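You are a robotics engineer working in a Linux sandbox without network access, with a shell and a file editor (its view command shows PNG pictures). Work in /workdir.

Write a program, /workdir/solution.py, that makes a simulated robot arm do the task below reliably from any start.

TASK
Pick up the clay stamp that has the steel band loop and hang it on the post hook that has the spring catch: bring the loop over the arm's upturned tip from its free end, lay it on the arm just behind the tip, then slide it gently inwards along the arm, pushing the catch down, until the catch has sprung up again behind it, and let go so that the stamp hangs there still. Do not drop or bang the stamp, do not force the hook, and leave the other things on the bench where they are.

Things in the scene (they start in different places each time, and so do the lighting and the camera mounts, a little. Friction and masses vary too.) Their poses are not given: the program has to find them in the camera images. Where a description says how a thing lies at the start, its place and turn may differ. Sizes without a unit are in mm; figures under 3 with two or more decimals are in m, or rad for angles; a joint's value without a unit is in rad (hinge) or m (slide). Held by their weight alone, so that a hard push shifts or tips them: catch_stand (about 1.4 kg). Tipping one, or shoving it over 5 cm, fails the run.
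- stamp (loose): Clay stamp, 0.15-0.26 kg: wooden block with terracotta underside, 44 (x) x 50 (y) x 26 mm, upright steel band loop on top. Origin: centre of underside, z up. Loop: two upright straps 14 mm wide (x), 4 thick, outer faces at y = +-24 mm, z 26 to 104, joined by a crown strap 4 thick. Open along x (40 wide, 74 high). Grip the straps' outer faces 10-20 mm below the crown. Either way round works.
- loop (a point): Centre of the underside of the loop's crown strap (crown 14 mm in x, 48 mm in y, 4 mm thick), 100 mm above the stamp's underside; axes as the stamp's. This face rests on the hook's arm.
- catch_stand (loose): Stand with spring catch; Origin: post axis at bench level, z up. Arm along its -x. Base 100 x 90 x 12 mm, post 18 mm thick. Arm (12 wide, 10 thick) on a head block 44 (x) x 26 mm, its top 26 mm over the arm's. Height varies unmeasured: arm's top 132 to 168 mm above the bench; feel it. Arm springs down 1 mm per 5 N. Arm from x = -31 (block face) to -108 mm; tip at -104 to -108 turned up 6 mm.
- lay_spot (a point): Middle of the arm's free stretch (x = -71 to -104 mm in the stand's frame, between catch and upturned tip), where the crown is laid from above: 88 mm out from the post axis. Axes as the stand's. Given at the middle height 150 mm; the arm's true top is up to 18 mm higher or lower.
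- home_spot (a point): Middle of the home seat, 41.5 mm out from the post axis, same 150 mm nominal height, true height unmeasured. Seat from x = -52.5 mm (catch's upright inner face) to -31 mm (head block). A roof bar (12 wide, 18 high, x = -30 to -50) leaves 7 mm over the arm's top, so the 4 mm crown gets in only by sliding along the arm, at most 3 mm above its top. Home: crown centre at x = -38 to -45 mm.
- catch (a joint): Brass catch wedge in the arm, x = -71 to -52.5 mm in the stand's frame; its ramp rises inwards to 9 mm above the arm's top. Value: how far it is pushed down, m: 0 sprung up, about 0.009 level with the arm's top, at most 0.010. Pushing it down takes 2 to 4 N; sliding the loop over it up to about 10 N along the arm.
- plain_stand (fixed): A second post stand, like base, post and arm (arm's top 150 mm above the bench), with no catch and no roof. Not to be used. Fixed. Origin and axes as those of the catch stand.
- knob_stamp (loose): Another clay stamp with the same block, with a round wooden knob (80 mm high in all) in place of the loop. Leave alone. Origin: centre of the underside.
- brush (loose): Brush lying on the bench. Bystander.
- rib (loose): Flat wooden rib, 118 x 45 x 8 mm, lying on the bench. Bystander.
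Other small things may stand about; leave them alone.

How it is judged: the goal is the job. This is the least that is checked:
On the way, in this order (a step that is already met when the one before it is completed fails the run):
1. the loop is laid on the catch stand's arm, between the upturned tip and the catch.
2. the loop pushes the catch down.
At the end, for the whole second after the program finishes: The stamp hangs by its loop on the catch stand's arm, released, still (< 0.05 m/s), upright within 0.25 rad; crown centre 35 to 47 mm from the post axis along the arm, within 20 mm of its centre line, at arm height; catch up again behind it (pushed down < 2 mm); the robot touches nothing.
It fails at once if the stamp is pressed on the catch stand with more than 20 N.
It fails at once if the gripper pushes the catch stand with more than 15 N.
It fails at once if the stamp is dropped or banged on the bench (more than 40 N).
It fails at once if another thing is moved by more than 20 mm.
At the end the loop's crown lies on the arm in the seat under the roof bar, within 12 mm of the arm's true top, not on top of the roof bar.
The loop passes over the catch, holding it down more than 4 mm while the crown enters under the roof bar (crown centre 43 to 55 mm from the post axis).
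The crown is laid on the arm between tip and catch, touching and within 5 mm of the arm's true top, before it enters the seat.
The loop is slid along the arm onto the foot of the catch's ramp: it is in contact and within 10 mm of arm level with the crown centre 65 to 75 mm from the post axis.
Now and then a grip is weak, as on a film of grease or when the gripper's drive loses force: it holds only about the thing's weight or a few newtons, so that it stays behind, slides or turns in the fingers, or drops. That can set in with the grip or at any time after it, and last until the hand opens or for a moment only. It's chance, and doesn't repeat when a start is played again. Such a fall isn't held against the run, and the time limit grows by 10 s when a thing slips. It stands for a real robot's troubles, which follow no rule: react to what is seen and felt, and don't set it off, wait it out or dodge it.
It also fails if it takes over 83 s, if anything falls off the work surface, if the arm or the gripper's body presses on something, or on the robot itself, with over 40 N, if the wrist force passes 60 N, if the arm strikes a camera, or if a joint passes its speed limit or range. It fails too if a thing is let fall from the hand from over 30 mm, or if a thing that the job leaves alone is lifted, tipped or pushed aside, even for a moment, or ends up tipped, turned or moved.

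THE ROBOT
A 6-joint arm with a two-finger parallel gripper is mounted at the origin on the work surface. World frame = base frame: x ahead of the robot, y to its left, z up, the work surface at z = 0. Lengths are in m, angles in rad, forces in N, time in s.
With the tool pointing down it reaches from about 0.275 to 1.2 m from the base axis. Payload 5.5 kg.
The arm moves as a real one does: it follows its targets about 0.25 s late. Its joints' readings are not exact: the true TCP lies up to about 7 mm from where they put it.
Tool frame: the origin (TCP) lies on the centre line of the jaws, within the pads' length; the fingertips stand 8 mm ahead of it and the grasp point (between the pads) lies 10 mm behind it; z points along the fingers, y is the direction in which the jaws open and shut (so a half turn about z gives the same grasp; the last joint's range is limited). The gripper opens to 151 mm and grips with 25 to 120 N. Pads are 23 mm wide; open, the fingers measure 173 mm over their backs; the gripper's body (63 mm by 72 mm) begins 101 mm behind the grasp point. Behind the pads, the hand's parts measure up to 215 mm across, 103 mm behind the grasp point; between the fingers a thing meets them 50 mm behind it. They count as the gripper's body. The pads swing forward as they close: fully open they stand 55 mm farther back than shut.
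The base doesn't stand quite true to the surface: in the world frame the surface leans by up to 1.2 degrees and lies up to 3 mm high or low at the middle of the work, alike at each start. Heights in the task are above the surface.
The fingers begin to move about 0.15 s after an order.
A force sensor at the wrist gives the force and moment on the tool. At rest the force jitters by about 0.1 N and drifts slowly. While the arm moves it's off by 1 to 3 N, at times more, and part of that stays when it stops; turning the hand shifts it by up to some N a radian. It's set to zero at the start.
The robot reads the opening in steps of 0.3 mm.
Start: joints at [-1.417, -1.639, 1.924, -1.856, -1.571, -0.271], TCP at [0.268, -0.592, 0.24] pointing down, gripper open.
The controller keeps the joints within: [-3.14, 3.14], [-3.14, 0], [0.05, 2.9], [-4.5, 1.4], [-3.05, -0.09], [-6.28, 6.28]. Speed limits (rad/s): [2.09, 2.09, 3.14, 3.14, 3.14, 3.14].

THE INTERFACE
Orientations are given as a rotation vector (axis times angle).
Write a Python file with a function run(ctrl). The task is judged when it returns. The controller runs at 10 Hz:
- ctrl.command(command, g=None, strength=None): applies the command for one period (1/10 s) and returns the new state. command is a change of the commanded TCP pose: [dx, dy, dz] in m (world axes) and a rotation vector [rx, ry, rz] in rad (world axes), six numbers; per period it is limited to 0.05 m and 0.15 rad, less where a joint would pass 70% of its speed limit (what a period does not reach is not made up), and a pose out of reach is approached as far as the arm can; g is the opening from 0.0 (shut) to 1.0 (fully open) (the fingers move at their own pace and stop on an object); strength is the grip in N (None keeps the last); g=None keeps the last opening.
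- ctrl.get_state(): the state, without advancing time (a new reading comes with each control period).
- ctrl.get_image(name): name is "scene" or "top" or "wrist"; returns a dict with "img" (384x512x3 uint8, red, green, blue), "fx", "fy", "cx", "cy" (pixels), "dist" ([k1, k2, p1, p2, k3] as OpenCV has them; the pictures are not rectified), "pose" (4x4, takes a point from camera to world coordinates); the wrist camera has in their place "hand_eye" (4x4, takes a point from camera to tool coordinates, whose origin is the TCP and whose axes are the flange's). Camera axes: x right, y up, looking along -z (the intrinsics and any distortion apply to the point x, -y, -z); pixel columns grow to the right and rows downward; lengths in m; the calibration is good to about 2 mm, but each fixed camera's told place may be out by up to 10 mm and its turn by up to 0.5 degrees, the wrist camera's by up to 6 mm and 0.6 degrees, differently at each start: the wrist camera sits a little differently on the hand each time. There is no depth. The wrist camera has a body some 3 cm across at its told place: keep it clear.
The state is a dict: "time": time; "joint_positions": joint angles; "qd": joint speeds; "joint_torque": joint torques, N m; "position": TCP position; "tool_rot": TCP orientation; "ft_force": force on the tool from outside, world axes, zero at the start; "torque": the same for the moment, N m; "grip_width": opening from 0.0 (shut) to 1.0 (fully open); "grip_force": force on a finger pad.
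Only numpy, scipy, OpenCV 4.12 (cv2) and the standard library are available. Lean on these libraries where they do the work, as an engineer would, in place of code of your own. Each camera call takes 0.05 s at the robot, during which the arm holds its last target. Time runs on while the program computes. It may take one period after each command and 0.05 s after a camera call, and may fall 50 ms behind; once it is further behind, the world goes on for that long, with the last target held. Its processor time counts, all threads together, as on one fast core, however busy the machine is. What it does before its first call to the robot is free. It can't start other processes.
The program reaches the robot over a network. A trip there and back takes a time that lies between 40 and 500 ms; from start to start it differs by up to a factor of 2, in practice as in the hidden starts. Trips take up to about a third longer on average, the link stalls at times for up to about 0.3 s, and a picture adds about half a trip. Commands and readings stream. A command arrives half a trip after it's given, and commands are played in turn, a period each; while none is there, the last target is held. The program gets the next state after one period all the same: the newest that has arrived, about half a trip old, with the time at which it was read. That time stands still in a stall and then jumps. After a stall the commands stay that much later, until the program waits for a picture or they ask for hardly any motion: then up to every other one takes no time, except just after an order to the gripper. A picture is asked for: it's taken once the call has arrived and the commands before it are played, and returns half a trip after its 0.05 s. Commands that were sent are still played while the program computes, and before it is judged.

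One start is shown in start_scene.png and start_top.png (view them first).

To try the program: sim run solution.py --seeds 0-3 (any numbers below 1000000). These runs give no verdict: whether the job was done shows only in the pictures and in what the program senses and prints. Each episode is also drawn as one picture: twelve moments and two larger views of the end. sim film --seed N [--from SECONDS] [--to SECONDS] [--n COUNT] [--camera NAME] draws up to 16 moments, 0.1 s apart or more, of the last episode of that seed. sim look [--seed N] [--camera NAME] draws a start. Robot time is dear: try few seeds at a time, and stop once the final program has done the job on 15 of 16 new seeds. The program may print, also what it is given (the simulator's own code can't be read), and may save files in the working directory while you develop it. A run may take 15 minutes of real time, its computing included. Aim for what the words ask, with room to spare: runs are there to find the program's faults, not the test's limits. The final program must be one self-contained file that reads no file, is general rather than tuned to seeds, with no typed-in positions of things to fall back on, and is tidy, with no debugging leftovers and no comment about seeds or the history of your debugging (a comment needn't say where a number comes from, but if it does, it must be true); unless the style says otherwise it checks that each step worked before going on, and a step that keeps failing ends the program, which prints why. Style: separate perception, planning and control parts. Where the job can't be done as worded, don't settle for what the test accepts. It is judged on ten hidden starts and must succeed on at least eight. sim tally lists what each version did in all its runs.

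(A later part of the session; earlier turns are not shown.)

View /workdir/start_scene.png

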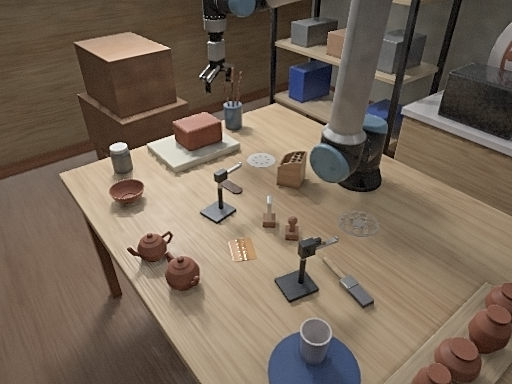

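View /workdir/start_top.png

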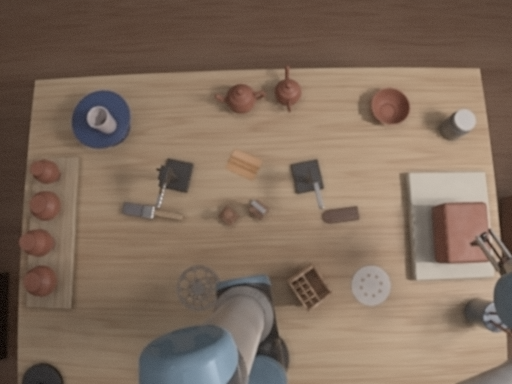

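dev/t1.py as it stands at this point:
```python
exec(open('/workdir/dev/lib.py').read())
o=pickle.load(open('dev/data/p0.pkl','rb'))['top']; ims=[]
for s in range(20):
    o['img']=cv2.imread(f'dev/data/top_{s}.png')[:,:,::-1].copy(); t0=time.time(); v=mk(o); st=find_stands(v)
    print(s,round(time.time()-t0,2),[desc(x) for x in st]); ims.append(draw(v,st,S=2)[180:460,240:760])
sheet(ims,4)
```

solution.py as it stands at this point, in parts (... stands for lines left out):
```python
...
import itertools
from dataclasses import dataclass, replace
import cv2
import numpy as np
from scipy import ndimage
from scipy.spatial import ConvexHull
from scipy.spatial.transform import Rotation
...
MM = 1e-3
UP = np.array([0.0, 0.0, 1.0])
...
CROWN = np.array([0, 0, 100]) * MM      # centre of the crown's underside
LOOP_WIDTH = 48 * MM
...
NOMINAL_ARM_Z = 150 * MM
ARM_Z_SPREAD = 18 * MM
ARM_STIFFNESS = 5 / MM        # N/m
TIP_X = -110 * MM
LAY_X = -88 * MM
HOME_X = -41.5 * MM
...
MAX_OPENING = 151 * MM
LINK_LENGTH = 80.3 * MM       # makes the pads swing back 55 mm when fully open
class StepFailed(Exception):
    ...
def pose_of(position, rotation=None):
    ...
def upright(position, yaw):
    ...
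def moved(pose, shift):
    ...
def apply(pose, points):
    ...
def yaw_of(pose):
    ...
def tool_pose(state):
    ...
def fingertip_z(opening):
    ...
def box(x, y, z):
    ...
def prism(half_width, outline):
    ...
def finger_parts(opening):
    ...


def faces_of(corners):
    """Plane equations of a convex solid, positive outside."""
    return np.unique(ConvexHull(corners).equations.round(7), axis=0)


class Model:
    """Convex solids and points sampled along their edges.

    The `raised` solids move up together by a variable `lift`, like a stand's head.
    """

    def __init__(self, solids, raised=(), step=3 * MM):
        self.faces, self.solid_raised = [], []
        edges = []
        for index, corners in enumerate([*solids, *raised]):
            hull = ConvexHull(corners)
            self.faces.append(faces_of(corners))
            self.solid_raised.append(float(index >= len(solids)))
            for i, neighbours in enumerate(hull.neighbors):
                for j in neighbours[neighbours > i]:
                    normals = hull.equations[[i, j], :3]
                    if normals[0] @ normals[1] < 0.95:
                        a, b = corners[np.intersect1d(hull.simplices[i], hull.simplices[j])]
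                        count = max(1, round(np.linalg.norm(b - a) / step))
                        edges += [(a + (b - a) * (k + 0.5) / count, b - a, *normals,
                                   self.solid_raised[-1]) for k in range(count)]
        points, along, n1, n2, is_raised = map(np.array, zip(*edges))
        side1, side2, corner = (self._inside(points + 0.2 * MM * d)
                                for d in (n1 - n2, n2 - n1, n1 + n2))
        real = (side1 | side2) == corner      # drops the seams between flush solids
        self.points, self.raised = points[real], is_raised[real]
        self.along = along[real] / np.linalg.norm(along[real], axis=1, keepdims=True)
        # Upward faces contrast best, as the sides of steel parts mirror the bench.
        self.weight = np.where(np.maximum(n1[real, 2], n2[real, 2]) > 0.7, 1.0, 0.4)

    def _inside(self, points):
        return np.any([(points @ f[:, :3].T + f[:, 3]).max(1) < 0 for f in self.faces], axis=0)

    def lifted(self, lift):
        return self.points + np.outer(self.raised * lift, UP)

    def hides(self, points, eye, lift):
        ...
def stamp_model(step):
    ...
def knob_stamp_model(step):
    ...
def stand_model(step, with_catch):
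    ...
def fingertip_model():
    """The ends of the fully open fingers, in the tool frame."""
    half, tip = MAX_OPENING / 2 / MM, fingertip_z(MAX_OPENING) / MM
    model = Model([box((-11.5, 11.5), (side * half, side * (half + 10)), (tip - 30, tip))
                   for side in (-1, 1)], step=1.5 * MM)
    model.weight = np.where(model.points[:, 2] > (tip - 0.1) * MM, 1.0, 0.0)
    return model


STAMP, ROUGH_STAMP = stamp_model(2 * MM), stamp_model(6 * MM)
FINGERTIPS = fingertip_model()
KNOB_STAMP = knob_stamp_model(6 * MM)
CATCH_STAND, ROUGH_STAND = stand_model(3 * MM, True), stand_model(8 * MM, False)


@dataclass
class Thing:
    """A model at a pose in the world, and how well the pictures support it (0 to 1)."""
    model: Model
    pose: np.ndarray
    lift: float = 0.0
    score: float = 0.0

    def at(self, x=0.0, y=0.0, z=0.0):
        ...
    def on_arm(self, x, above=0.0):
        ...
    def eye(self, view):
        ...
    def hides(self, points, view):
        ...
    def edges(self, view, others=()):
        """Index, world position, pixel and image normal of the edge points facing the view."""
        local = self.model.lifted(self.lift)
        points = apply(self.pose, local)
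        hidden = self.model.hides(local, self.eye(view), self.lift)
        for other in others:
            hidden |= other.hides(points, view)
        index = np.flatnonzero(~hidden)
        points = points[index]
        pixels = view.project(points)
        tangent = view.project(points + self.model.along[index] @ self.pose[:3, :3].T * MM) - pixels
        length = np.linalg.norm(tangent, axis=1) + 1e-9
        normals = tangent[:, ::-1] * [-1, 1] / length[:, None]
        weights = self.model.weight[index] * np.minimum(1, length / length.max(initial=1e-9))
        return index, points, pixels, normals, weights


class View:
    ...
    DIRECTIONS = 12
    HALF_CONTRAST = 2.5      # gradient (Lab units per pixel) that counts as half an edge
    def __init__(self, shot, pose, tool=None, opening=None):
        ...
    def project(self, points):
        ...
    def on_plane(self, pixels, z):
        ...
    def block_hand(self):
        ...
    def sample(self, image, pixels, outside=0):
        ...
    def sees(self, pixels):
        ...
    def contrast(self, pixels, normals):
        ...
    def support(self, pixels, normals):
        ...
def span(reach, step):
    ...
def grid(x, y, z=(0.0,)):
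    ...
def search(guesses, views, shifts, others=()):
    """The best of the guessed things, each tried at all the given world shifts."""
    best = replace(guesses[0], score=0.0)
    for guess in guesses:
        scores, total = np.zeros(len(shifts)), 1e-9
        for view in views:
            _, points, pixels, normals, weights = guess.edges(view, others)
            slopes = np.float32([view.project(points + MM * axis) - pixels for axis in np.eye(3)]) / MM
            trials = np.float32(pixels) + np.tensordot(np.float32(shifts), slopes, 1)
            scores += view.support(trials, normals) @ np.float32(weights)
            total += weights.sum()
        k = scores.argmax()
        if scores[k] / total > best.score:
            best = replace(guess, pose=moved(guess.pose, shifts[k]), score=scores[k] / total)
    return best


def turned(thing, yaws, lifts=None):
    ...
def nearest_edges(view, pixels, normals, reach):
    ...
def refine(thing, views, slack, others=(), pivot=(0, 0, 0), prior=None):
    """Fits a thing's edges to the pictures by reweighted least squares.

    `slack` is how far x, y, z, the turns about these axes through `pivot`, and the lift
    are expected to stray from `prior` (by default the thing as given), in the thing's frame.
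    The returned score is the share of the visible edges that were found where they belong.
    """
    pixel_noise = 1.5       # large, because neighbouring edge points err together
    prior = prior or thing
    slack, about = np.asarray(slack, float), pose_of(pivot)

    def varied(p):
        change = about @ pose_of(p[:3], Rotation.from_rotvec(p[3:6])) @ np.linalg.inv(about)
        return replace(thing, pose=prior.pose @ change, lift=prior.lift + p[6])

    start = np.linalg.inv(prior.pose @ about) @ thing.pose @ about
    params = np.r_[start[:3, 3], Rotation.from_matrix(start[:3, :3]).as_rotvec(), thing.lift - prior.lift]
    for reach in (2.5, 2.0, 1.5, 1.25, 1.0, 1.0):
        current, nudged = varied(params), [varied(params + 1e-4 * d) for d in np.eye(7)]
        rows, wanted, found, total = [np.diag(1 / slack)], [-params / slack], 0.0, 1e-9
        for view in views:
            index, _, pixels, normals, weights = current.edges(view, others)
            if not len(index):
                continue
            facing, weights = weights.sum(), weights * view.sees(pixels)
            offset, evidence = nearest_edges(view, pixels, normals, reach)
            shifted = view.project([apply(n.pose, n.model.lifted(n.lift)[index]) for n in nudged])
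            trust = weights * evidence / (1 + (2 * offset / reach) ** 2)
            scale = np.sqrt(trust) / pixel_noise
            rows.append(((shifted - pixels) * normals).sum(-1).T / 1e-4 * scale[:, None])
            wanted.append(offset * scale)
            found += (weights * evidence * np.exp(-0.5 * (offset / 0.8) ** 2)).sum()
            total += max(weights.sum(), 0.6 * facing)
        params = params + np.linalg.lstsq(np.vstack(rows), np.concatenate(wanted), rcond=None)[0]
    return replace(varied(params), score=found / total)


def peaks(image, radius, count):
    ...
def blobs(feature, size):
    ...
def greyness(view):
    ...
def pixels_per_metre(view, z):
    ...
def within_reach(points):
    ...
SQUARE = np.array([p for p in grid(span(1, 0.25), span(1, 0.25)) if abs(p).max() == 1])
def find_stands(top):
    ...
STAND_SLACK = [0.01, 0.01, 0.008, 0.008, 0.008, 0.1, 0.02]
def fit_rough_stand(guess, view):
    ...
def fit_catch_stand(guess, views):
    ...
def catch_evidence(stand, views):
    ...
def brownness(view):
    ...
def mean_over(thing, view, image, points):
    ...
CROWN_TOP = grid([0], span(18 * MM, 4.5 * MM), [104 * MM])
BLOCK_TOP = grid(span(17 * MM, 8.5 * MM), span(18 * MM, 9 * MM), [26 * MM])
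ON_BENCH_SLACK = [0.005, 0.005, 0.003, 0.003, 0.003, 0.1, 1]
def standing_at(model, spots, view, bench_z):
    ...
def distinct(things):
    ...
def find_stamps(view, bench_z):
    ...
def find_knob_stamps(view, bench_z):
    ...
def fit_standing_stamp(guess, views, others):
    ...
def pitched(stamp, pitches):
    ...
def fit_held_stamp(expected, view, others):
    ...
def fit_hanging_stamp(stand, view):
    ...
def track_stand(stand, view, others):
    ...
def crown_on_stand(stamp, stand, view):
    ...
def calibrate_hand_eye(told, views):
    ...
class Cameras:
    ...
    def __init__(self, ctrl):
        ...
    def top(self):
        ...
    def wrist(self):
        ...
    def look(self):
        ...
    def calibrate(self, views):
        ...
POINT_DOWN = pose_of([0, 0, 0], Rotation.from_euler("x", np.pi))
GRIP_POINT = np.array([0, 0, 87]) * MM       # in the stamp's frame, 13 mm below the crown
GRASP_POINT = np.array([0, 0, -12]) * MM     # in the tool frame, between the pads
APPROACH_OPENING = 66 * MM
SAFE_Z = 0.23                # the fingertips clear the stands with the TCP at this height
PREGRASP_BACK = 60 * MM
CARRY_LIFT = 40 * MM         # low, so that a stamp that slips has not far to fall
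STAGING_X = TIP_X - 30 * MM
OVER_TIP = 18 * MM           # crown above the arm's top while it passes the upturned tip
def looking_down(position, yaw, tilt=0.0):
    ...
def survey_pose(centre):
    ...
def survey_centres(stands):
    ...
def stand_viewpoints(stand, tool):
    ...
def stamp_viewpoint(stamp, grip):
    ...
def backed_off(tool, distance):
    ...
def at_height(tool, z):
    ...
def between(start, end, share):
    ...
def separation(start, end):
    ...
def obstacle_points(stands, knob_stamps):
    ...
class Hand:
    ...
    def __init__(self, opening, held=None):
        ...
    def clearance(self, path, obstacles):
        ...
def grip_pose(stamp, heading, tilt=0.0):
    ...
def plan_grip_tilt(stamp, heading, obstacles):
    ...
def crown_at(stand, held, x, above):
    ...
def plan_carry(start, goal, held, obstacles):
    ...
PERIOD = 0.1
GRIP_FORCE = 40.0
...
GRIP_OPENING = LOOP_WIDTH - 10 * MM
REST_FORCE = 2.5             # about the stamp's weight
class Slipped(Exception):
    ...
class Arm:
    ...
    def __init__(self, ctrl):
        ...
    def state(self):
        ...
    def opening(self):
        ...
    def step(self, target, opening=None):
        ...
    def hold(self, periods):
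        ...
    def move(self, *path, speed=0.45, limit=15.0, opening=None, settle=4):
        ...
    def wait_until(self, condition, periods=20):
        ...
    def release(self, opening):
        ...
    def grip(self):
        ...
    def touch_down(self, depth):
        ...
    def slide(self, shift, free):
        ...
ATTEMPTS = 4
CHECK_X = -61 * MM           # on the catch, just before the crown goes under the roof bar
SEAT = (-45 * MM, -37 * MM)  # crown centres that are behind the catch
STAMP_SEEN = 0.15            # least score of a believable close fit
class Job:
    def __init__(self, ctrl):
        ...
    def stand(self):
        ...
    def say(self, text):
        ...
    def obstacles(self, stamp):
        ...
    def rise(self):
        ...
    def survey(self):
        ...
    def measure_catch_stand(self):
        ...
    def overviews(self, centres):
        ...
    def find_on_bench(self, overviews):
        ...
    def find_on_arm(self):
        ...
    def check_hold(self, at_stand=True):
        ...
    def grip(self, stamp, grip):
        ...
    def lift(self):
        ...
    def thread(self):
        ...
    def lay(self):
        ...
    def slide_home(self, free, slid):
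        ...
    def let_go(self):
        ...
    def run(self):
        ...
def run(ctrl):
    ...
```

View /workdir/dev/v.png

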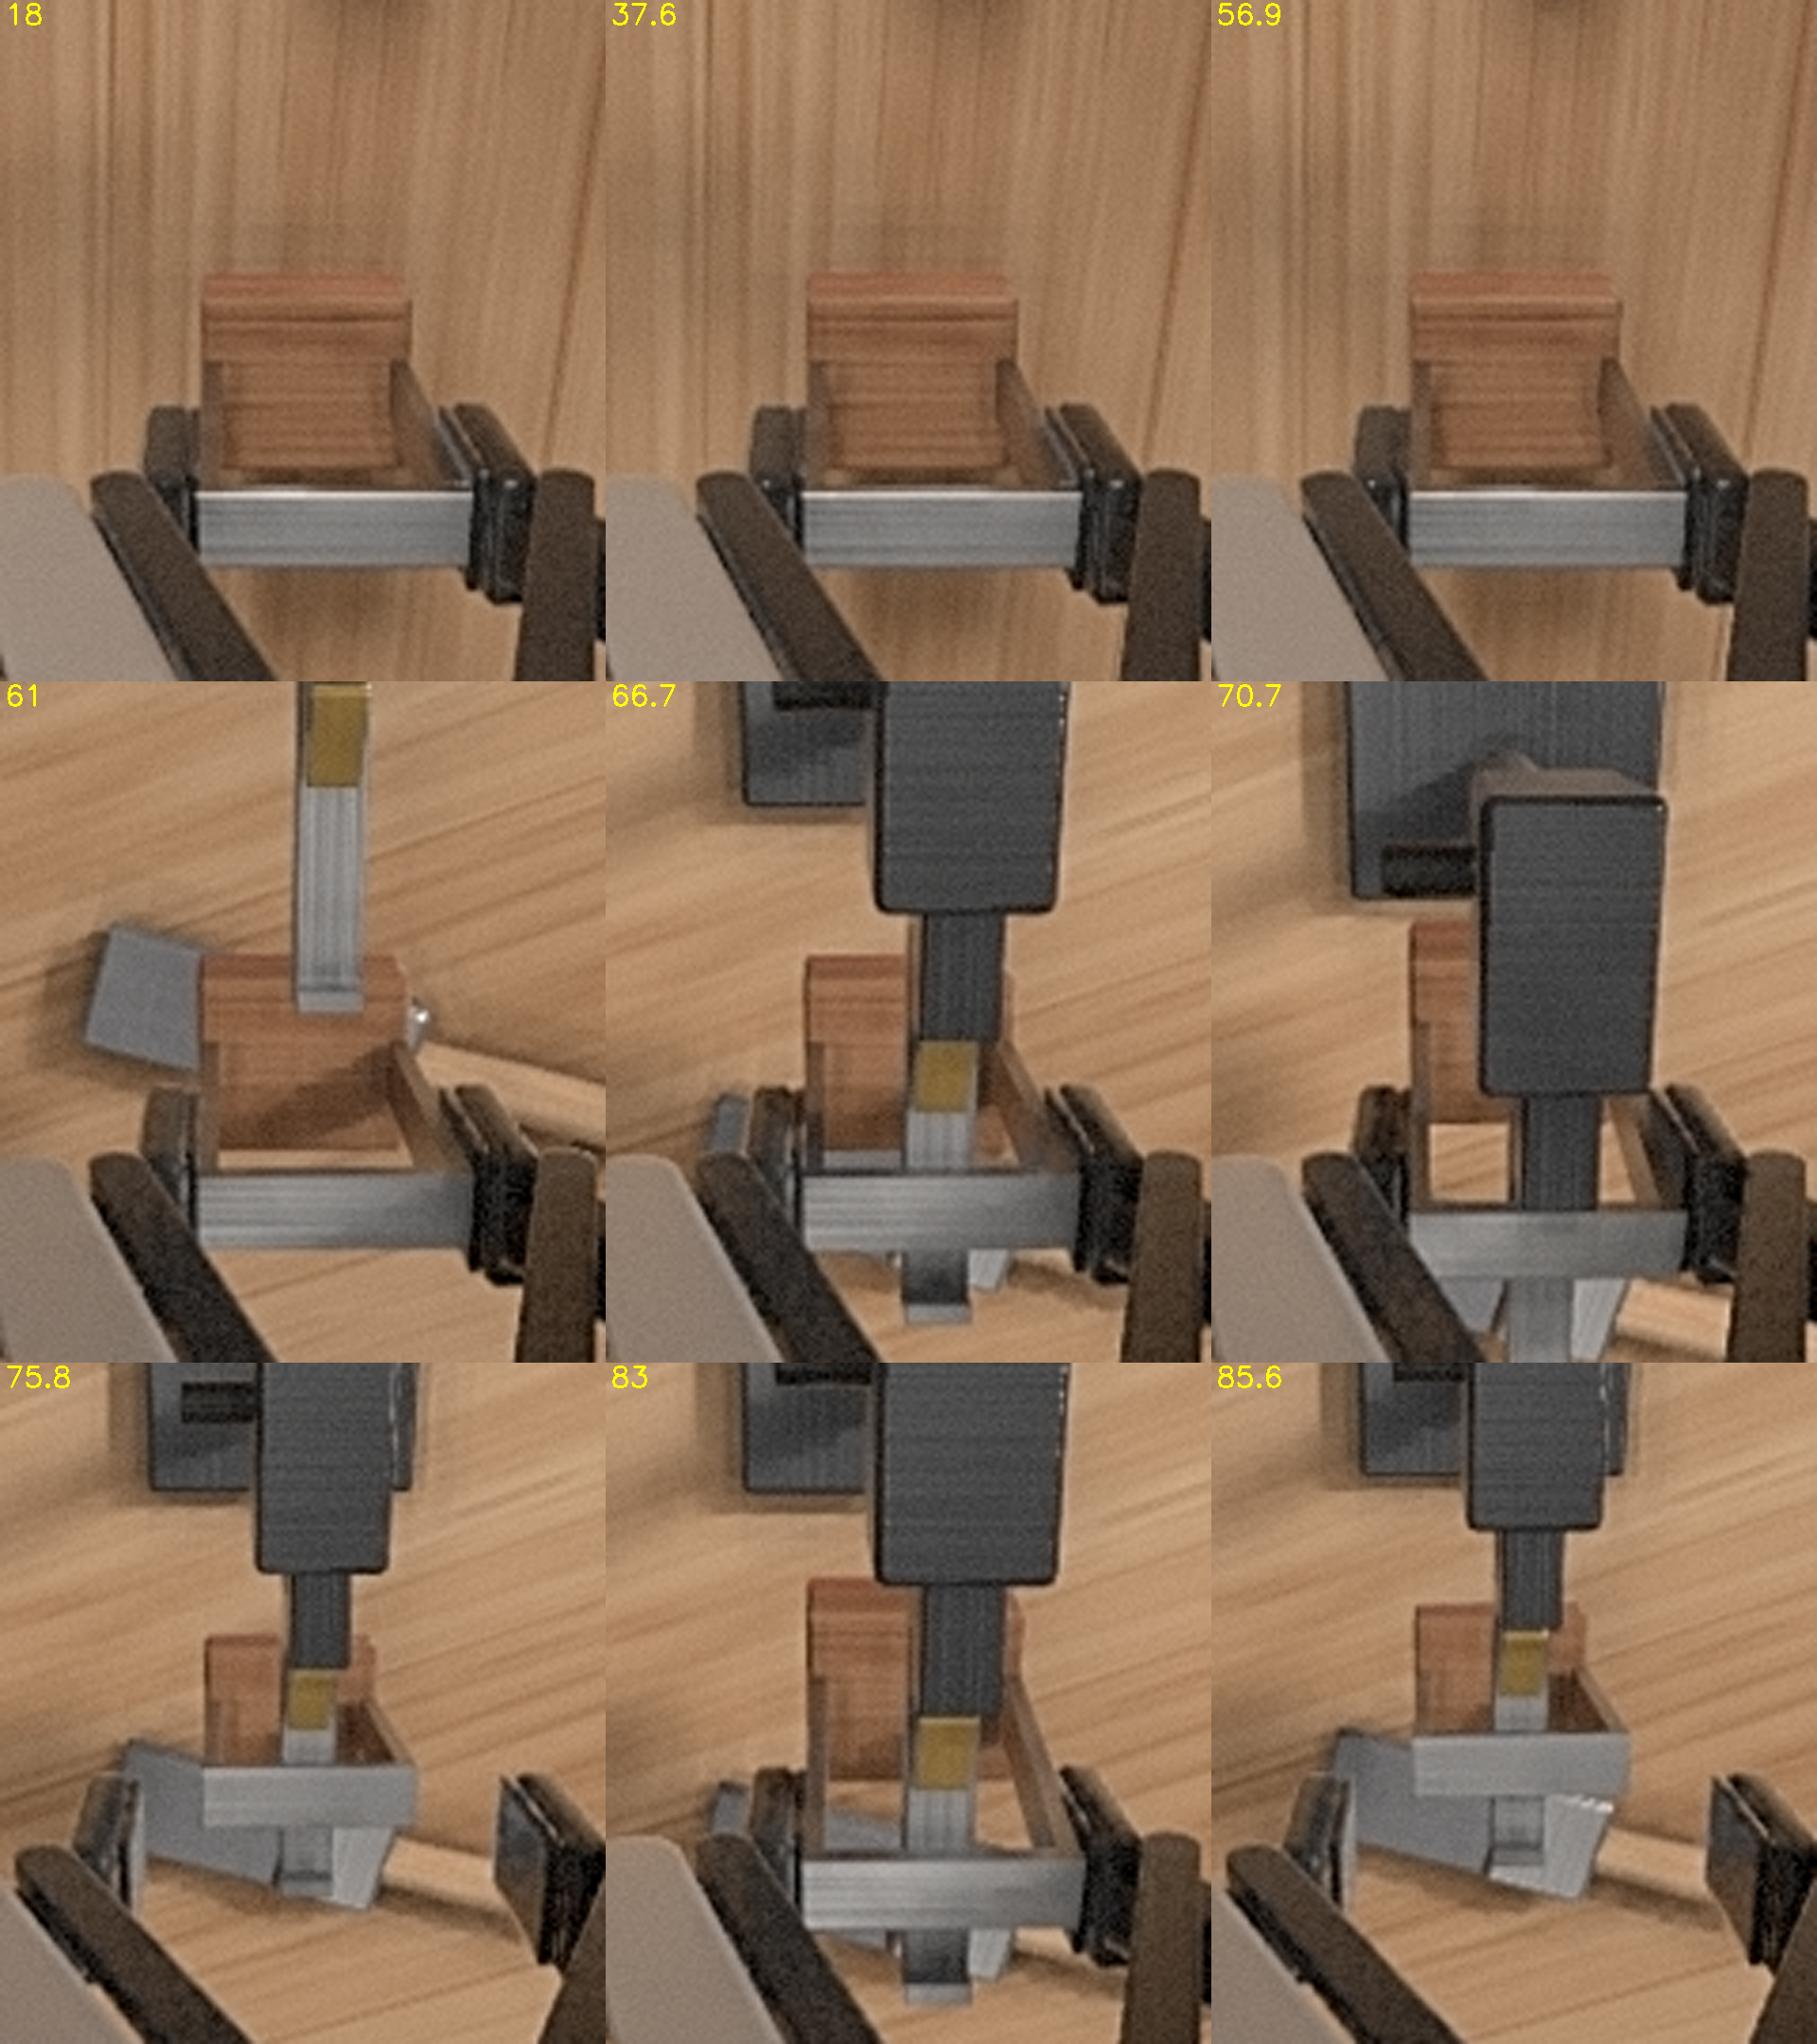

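```bash
cd /workdir; sim film --seed 0 --from 74.6 --to 76.1 --n 16 --camera wrist
```

```text
picture: /workdir/pics/part_0_0.png
```

View /workdir/pics/part_0_0.png

```bash
cd /workdir; sim film --seed 0 --from 85.6 --to 87.1 --n 16 --camera wrist; python3 -c "
import cv2;print(cv2.imread('/workdir/pics/part_0_0.png').shape)"; ls pics
```

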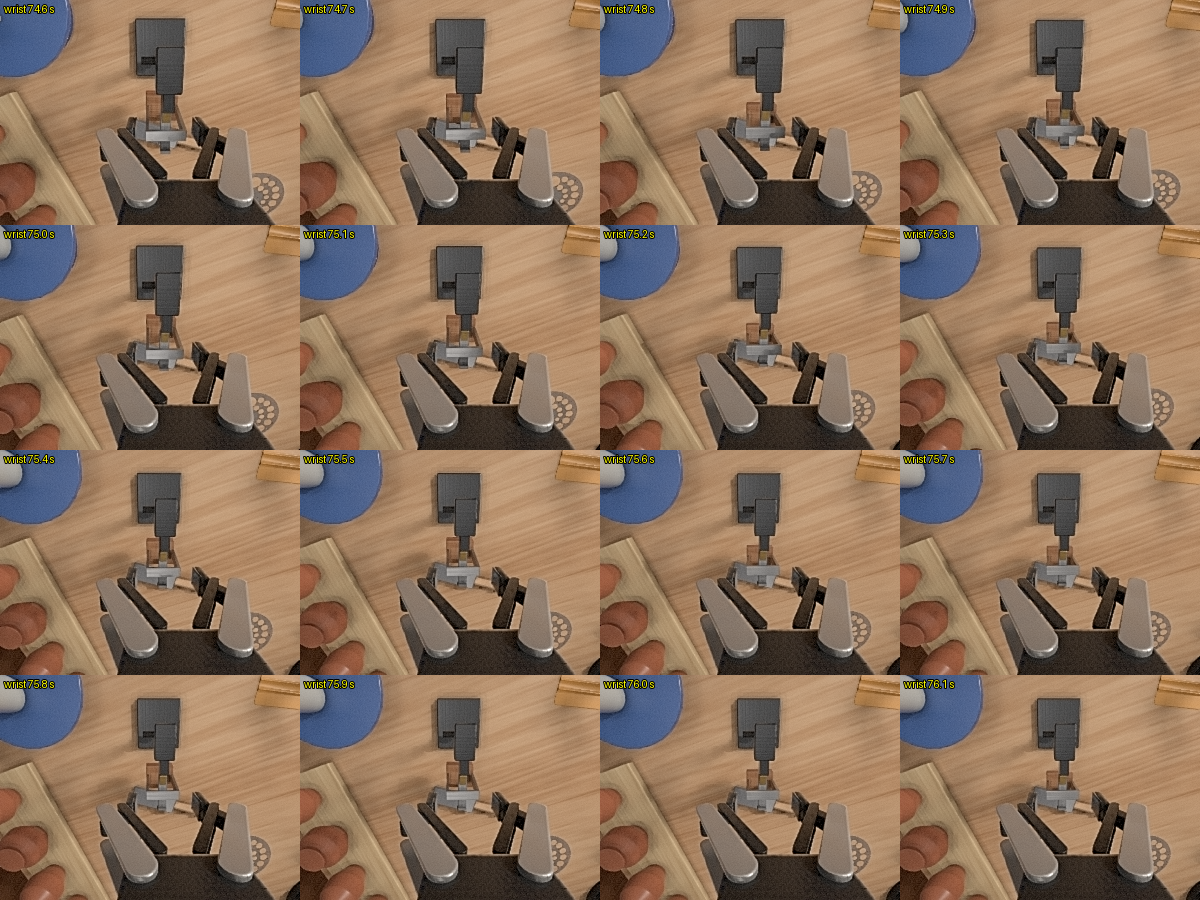

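```text
picture: /workdir/pics/part_1_0.png
(900, 1200, 3)
film_10_0.png
film_11_0.png
film_3_0.png
film_3_1.png
film_9_4.png
film_9_5.png
film_9_6.png
film_9_7.png
film_9_8.png
film_9_9.png
look_10.png
look_11.png
look_12.png
look_13.png
look_14.png
look_15.png
look_16.png
look_17.png
look_18.png
look_19.png
look_20.png
look_21.png
look_22.png
look_23.png
look_24.png
look_5.png
look_6.png
look_7.png
look_8.png
look_9.png
part_0_0.png
part_1_0.png
```

```bash
cd /workdir; rm pics/look_*; cat > dev/zoomfilm.py <<'E'
import cv2,sys,numpy as np
im=cv2.imread(sys.argv[1]); x0,y0,x1,y1=map(int,sys.argv[2:6]); S=int(sys.argv[6])
t=[cv2.resize(im[r*225+y0:r*225+y1,c*300+x0:c*300+x1],None,fx=S,fy=S,interpolation=cv2.INTER_CUBIC) for r in range(4) for c in range(4)]
cv2.imwrite('/workdir/dev/v.png',np.vstack([np.hstack(t[:8]),np.hstack(t[8:])]))
E
python3 dev/zoomfilm.py pics/part_1_0.png 138 70 182 140 5
```

View /workdir/dev/v.png

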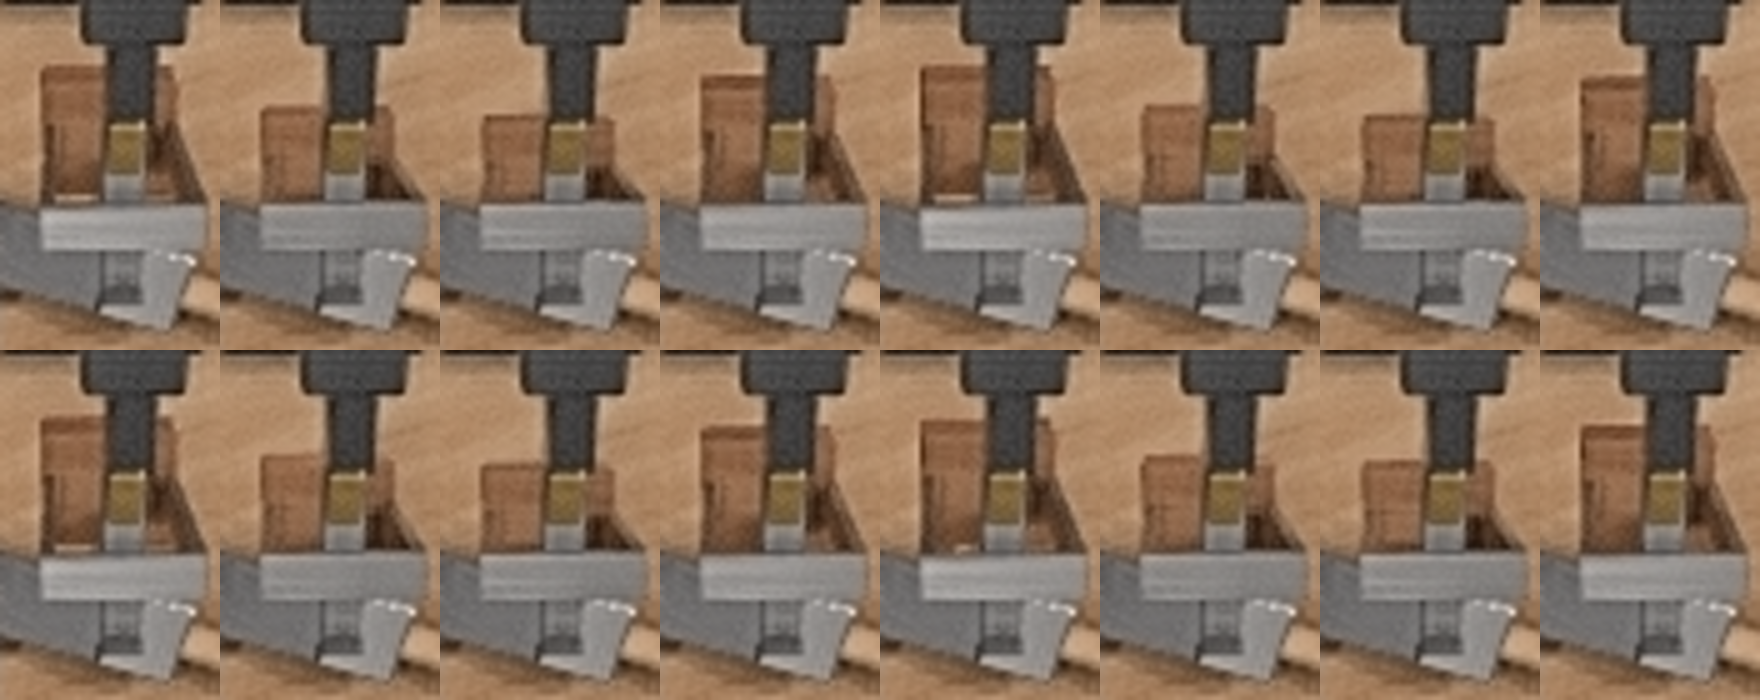

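```bash
cd /workdir; cat > dev/ed.py <<'E'
def sub(f,*pairs):
    f='/workdir/dev/'+f+'.py'; s=open(f).read()
    for a,b in pairs:
        assert a in s,a
        s=s.replace(a,b)
    open(f,'w').write(s)
def cut(f,a,b,new):
    f='/workdir/dev/'+f+'.py'; s=open(f).read(); i=s.index(a); j=s.index(b,i) if b else len(s)
    open(f,'w').write(s[:i]+new+s[j:])
E
python3 - <<'E'
exec(open('dev/ed.py').read())
cut('p1_perc','    def __init__(self, solids, raised=(), step','    def _inside','''    def __init__(self, solids, raised=(), step=3 * MM):
        self.faces = [faces_of(corners) for corners in (*solids, *raised)]
        self.solid_raised = [0.0] * len(solids) + [1.0] * len(raised)
        samples = [(*sample, is_raised) for corners, is_raised in zip((*solids, *raised), self.solid_raised)
                   for sample in edge_samples(corners, step)]
        points, along, normals, widths, is_raised = map(np.array, zip(*samples))
        n1, n2 = normals[:, 0], normals[:, 1]
        side1, side2, corner = (self._inside(points + 0.2 * MM * d) for d in (n1 - n2, n2 - n1, n1 + n2))
        real = (side1 | side2) == corner      # drops the seams between flush solids
        self.points, self.along, self.raised = points[real], along[real], is_raised[real]
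        self.normals, self.widths = normals[real], widths[real]
        # The rims of upward faces are the sure edges; the sides of steel parts mirror the bench.
        self.sure = self.normals[:, :, 2].max(1) > 0.7
        self.weight = np.where(self.sure, 1.0, 0.5)

''')
sub('p1_perc',('class Model:','''def edge_samples(corners, step):
    """Point, direction, and both faces' normals and widths, at every step along a convex solid's edges."""
    hull = ConvexHull(corners)
    for i, neighbours in enumerate(hull.neighbors):
        for j in neighbours[neighbours > i]:
            normals = hull.equations[[i, j], :3]
            if normals[0] @ normals[1] > 0.95:
                continue
            a, b = corners[np.intersect1d(hull.simplices[i], hull.simplices[j])]
            length = np.linalg.norm(b - a)
            along, count = (b - a) / length, max(1, round(length / step))
            widths = [np.linalg.norm(np.cross(corners[hull.simplices[k]] - a, along), axis=1).max() for k in (i, j)]
            for k in range(count):
                yield a + (b - a) * (k + 0.5) / count, along, normals, widths


class Model:'''),
("    model.weight = np.where(model.points[:, 2] > (tip - 0.1) * MM, 1.0, 0.0)\n","    model.weight = 1.0 * model.sure\n"),
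('''        weights = self.model.weight[index] * np.minimum(1, length / length.max(initial=1e-9))
''','''        # A face seen edge-on shows one line, which must not be counted twice.
        sight = self.eye(view) - local[index]
        breadth = (self.model.normals[index] * sight[:, None]).sum(-1) * self.model.widths[index]
        breadth *= view.focal[0] / (sight ** 2).sum(-1, keepdims=True)
        apart = np.where(breadth > 0, breadth / 2.5, 1).min(1).clip(0, 1)
        weights = self.model.weight[index] * np.where(self.model.sure[index], 1, apart)
        weights *= length / length.max(initial=1e-9)
'''),
("            _, points, pixels, normals, weights = guess.edges(view, others)","            index, points, pixels, normals, weights = guess.edges(view, others)"),
("            total += weights.sum()\n        k","            total += weights @ guess.model.sure[index]\n        k"),
("facing, weights = weights.sum(), weights * view.sees(pixels)","sure = current.model.sure[index]\n            facing, weights = weights @ sure, weights * view.sees(pixels)"),
("total += max(weights.sum(), 0.6 * facing)","total += max(weights @ sure, 0.6 * facing)"),
("    The returned score is the share of the visible edges that were found where they belong.","    The score is the amount of edge found where it belongs, relative to the sure edges in sight."),
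("support it (0 to 1)","support it"),
)
E
cat > dev/t5.py <<'E'
exec(open('/workdir/dev/lib.py').read())
shots,log=pickle.load(open('/workdir/dev/data/r_0.3257_1.pkl','rb'))
he=shots[1]['hand_eye']; vs=[mk(o) for o in shots[1:3]]
for v in vs: v.pose=he
he,sc=calibrate_hand_eye(he,vs); print(sc)
def V(t):
    v=mk(min(shots,key=lambda s:abs(s['state']['time']-t)),he); v.block_hand(); return v
st=find_stands(mk(shots[0])); print([desc(s) for s in st]); st=[fit_rough_stand(s,V(4)) for s in st]; print([desc(s) for s in st]); print([desc(s) for s in find_stamps(V(4),-.004)])
stand=fit_catch_stand(max(st,key=lambda s:s.at()[1]),[V(6.4),V(8)]); print(desc(stand))
s=fit_standing_stamp(find_stamps(V(4),-.004)[0],[V(10.6)],[]); print(desc(s)); s=fit_standing_stamp(s,[V(10.6),V(13.4)],[]); print(desc(s))
held=np.linalg.inv(grip_pose(Thing(STAMP,np.eye(4)),0)); ims=[]
for t in (18,37.5,56.8,61,66.6,70.6,83):
    v=V(t); e=Thing(STAMP,v.tool@held); o=[track_stand(stand,v,[e])] if t>60 else []
    t0=time.time()
    near = refine(e, [v], [0.003, 0.002, 0.0015, 0.01, 0.02, 0.02, 1], o, CROWN)
    shifts = grid(span(18 * MM, 0.75 * MM), [0], np.arange(-30, 19, 1.5) * MM) @ e.pose[:3, :3].T
    far = search(pitched(near, span(0.4, 0.04)), [v], shifts, o)
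    far = refine(far, [v], [0.003, 0.002, 0.004, 0.01, 0.04, 0.02, 1], o, CROWN)
    for x in (near,far):
        h=np.linalg.inv(v.tool)@x.pose; print(t,(apply(h,CROWN)*1e3).round(1),Rotation.from_matrix((POINT_DOWN@h)[:3,:3]).as_euler('xyz',degrees=True).round(1),round(x.score,2),round(time.time()-t0,2))
    ims.append(draw(v,[near,far],(e.at(0,0,.07),120,130),S=5,others=o))
for t in (75.8,85.6):
    v=V(t); o=track_stand(stand,v,[]); x=fit_hanging_stamp(o,v); print(desc(x),crown_on_stand(x,o,v)); ims.append(draw(v,[x,o],(x.at(0,0,.07),120,130),S=5,others=[x,o]))
for t in (6.4,8,61):
    v=V(t); x=fit_hanging_stamp(stand,v); print('absent',desc(x))
sheet(ims,3)
E
OMP_NUM_THREADS=1 python3 dev/t5.py
```

View /workdir/dev/v.png

```text
0.7086535208829807
['[ 630.3 -101.4    0. ] rpy [-0.  0.  9.] lift 3.2 s 0.33', '[622.6 303.5   0. ] rpy [ -0.  -0. -21.] lift 3.2 s 0.17']
['[ 628.  -101.4   -0.4] rpy [ 0.  0. 11.] lift -5.1 s 0.54', '[618.9 306.8   0.1] rpy [ -0.    0.  -20.1] lift 19.0 s 0.48']
['[459.4  90.7  -4. ] rpy [-0.   0.  95.3] lift 0.0 s 0.38', '[ 572.4 -135.1   -3.9] rpy [ -0.    0.  103.9] lift 0.0 s 0.21', '[ 540.4 -140.1   -4. ] rpy [-0.   0.  97.9] lift 0.0 s 0.17', '[530.  369.1  -4. ] rpy [-0.   0.  61.7] lift 0.0 s 0.12', '[ 627.8 -136.6   -3.8] rpy [-0.  -0.  95.3] lift 0.0 s 0.12']
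[620.1 306.9  -4.1] rpy [ -0.4   0.3 -19.5] lift 14.7 s 0.51
[459.5  86.4  -3.9] rpy [-0.   0.5 92.8] lift 0.0 s 0.49
[459.1  86.5   1.9] rpy [-0.1  0.6 92.6] lift 0.0 s 0.52
18 [  0.4   0.1 -25.2] [-0.  -0.2 -0.1] 0.53 0.28
18 [  0.2   0.1 -25.1] [-0.   2.4 -0.2] 0.64 0.28
37.5 [  0.5   0.1 -25.3] [-0.  -0.5 -0. ] 0.52 0.27
37.5 [ -3.5   0.4 -18.7] [-0.1 -1.9 -0. ] 0.56 0.27
56.8 [  0.5  -0.4 -25.3] [ 0.  -0.5 -0. ] 0.51 0.29
56.8 [  0.9  -0.5 -26.8] [ 0.   1.7 -0.1] 0.61 0.29
61 [ -0.3  -0.2 -25.1] [ 0.1 -0.8  0.2] 0.75 0.3
61 [ -0.7  -0.1 -24.2] [ 0.1 -1.   0.3] 0.75 0.3
66.6 [ -0.4  -0.2 -25.1] [ 0.1 -0.7  0.3] 0.64 0.27
66.6 [-7.9 -0.7 -7.7] [ 0.1 -2.5  0.3] 0.53 0.27
70.6 [ -0.1  -0.3 -25. ] [0.  0.1 0.1] 0.2 0.24
70.6 [ -5.5  -0.2 -26.4] [ 0.  -9.9  0.2] 0.72 0.24
83 [ -0.8   0.5 -24.9] [-0.  -0.3  0.2] 0.42 0.27
83 [  0.8   0.4 -26.2] [ -0.1 -10.    0.3] 0.78 0.27
[536.3 336.9  61.1] rpy [  0.4   2.1 -19.3] lift 0.0 s 0.49 [-0.0858 -0.0003]
[539.6 336.2  61. ] rpy [  0.5   0.4 -18.8] lift 0.0 s 0.55 [-0.0857 -0.0003]
absent [501.3 359.3  62.6] rpy [  0.4   9.6 -35.3] lift 0.0 s 0.41
absent [535.5 354.2  61. ] rpy [  0.2   0.8 -35.9] lift 0.0 s 0.20
absent [610.  318.3  63.2] rpy [ -0.2 -12.8 -25. ] lift 0.0 s 0.24
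```

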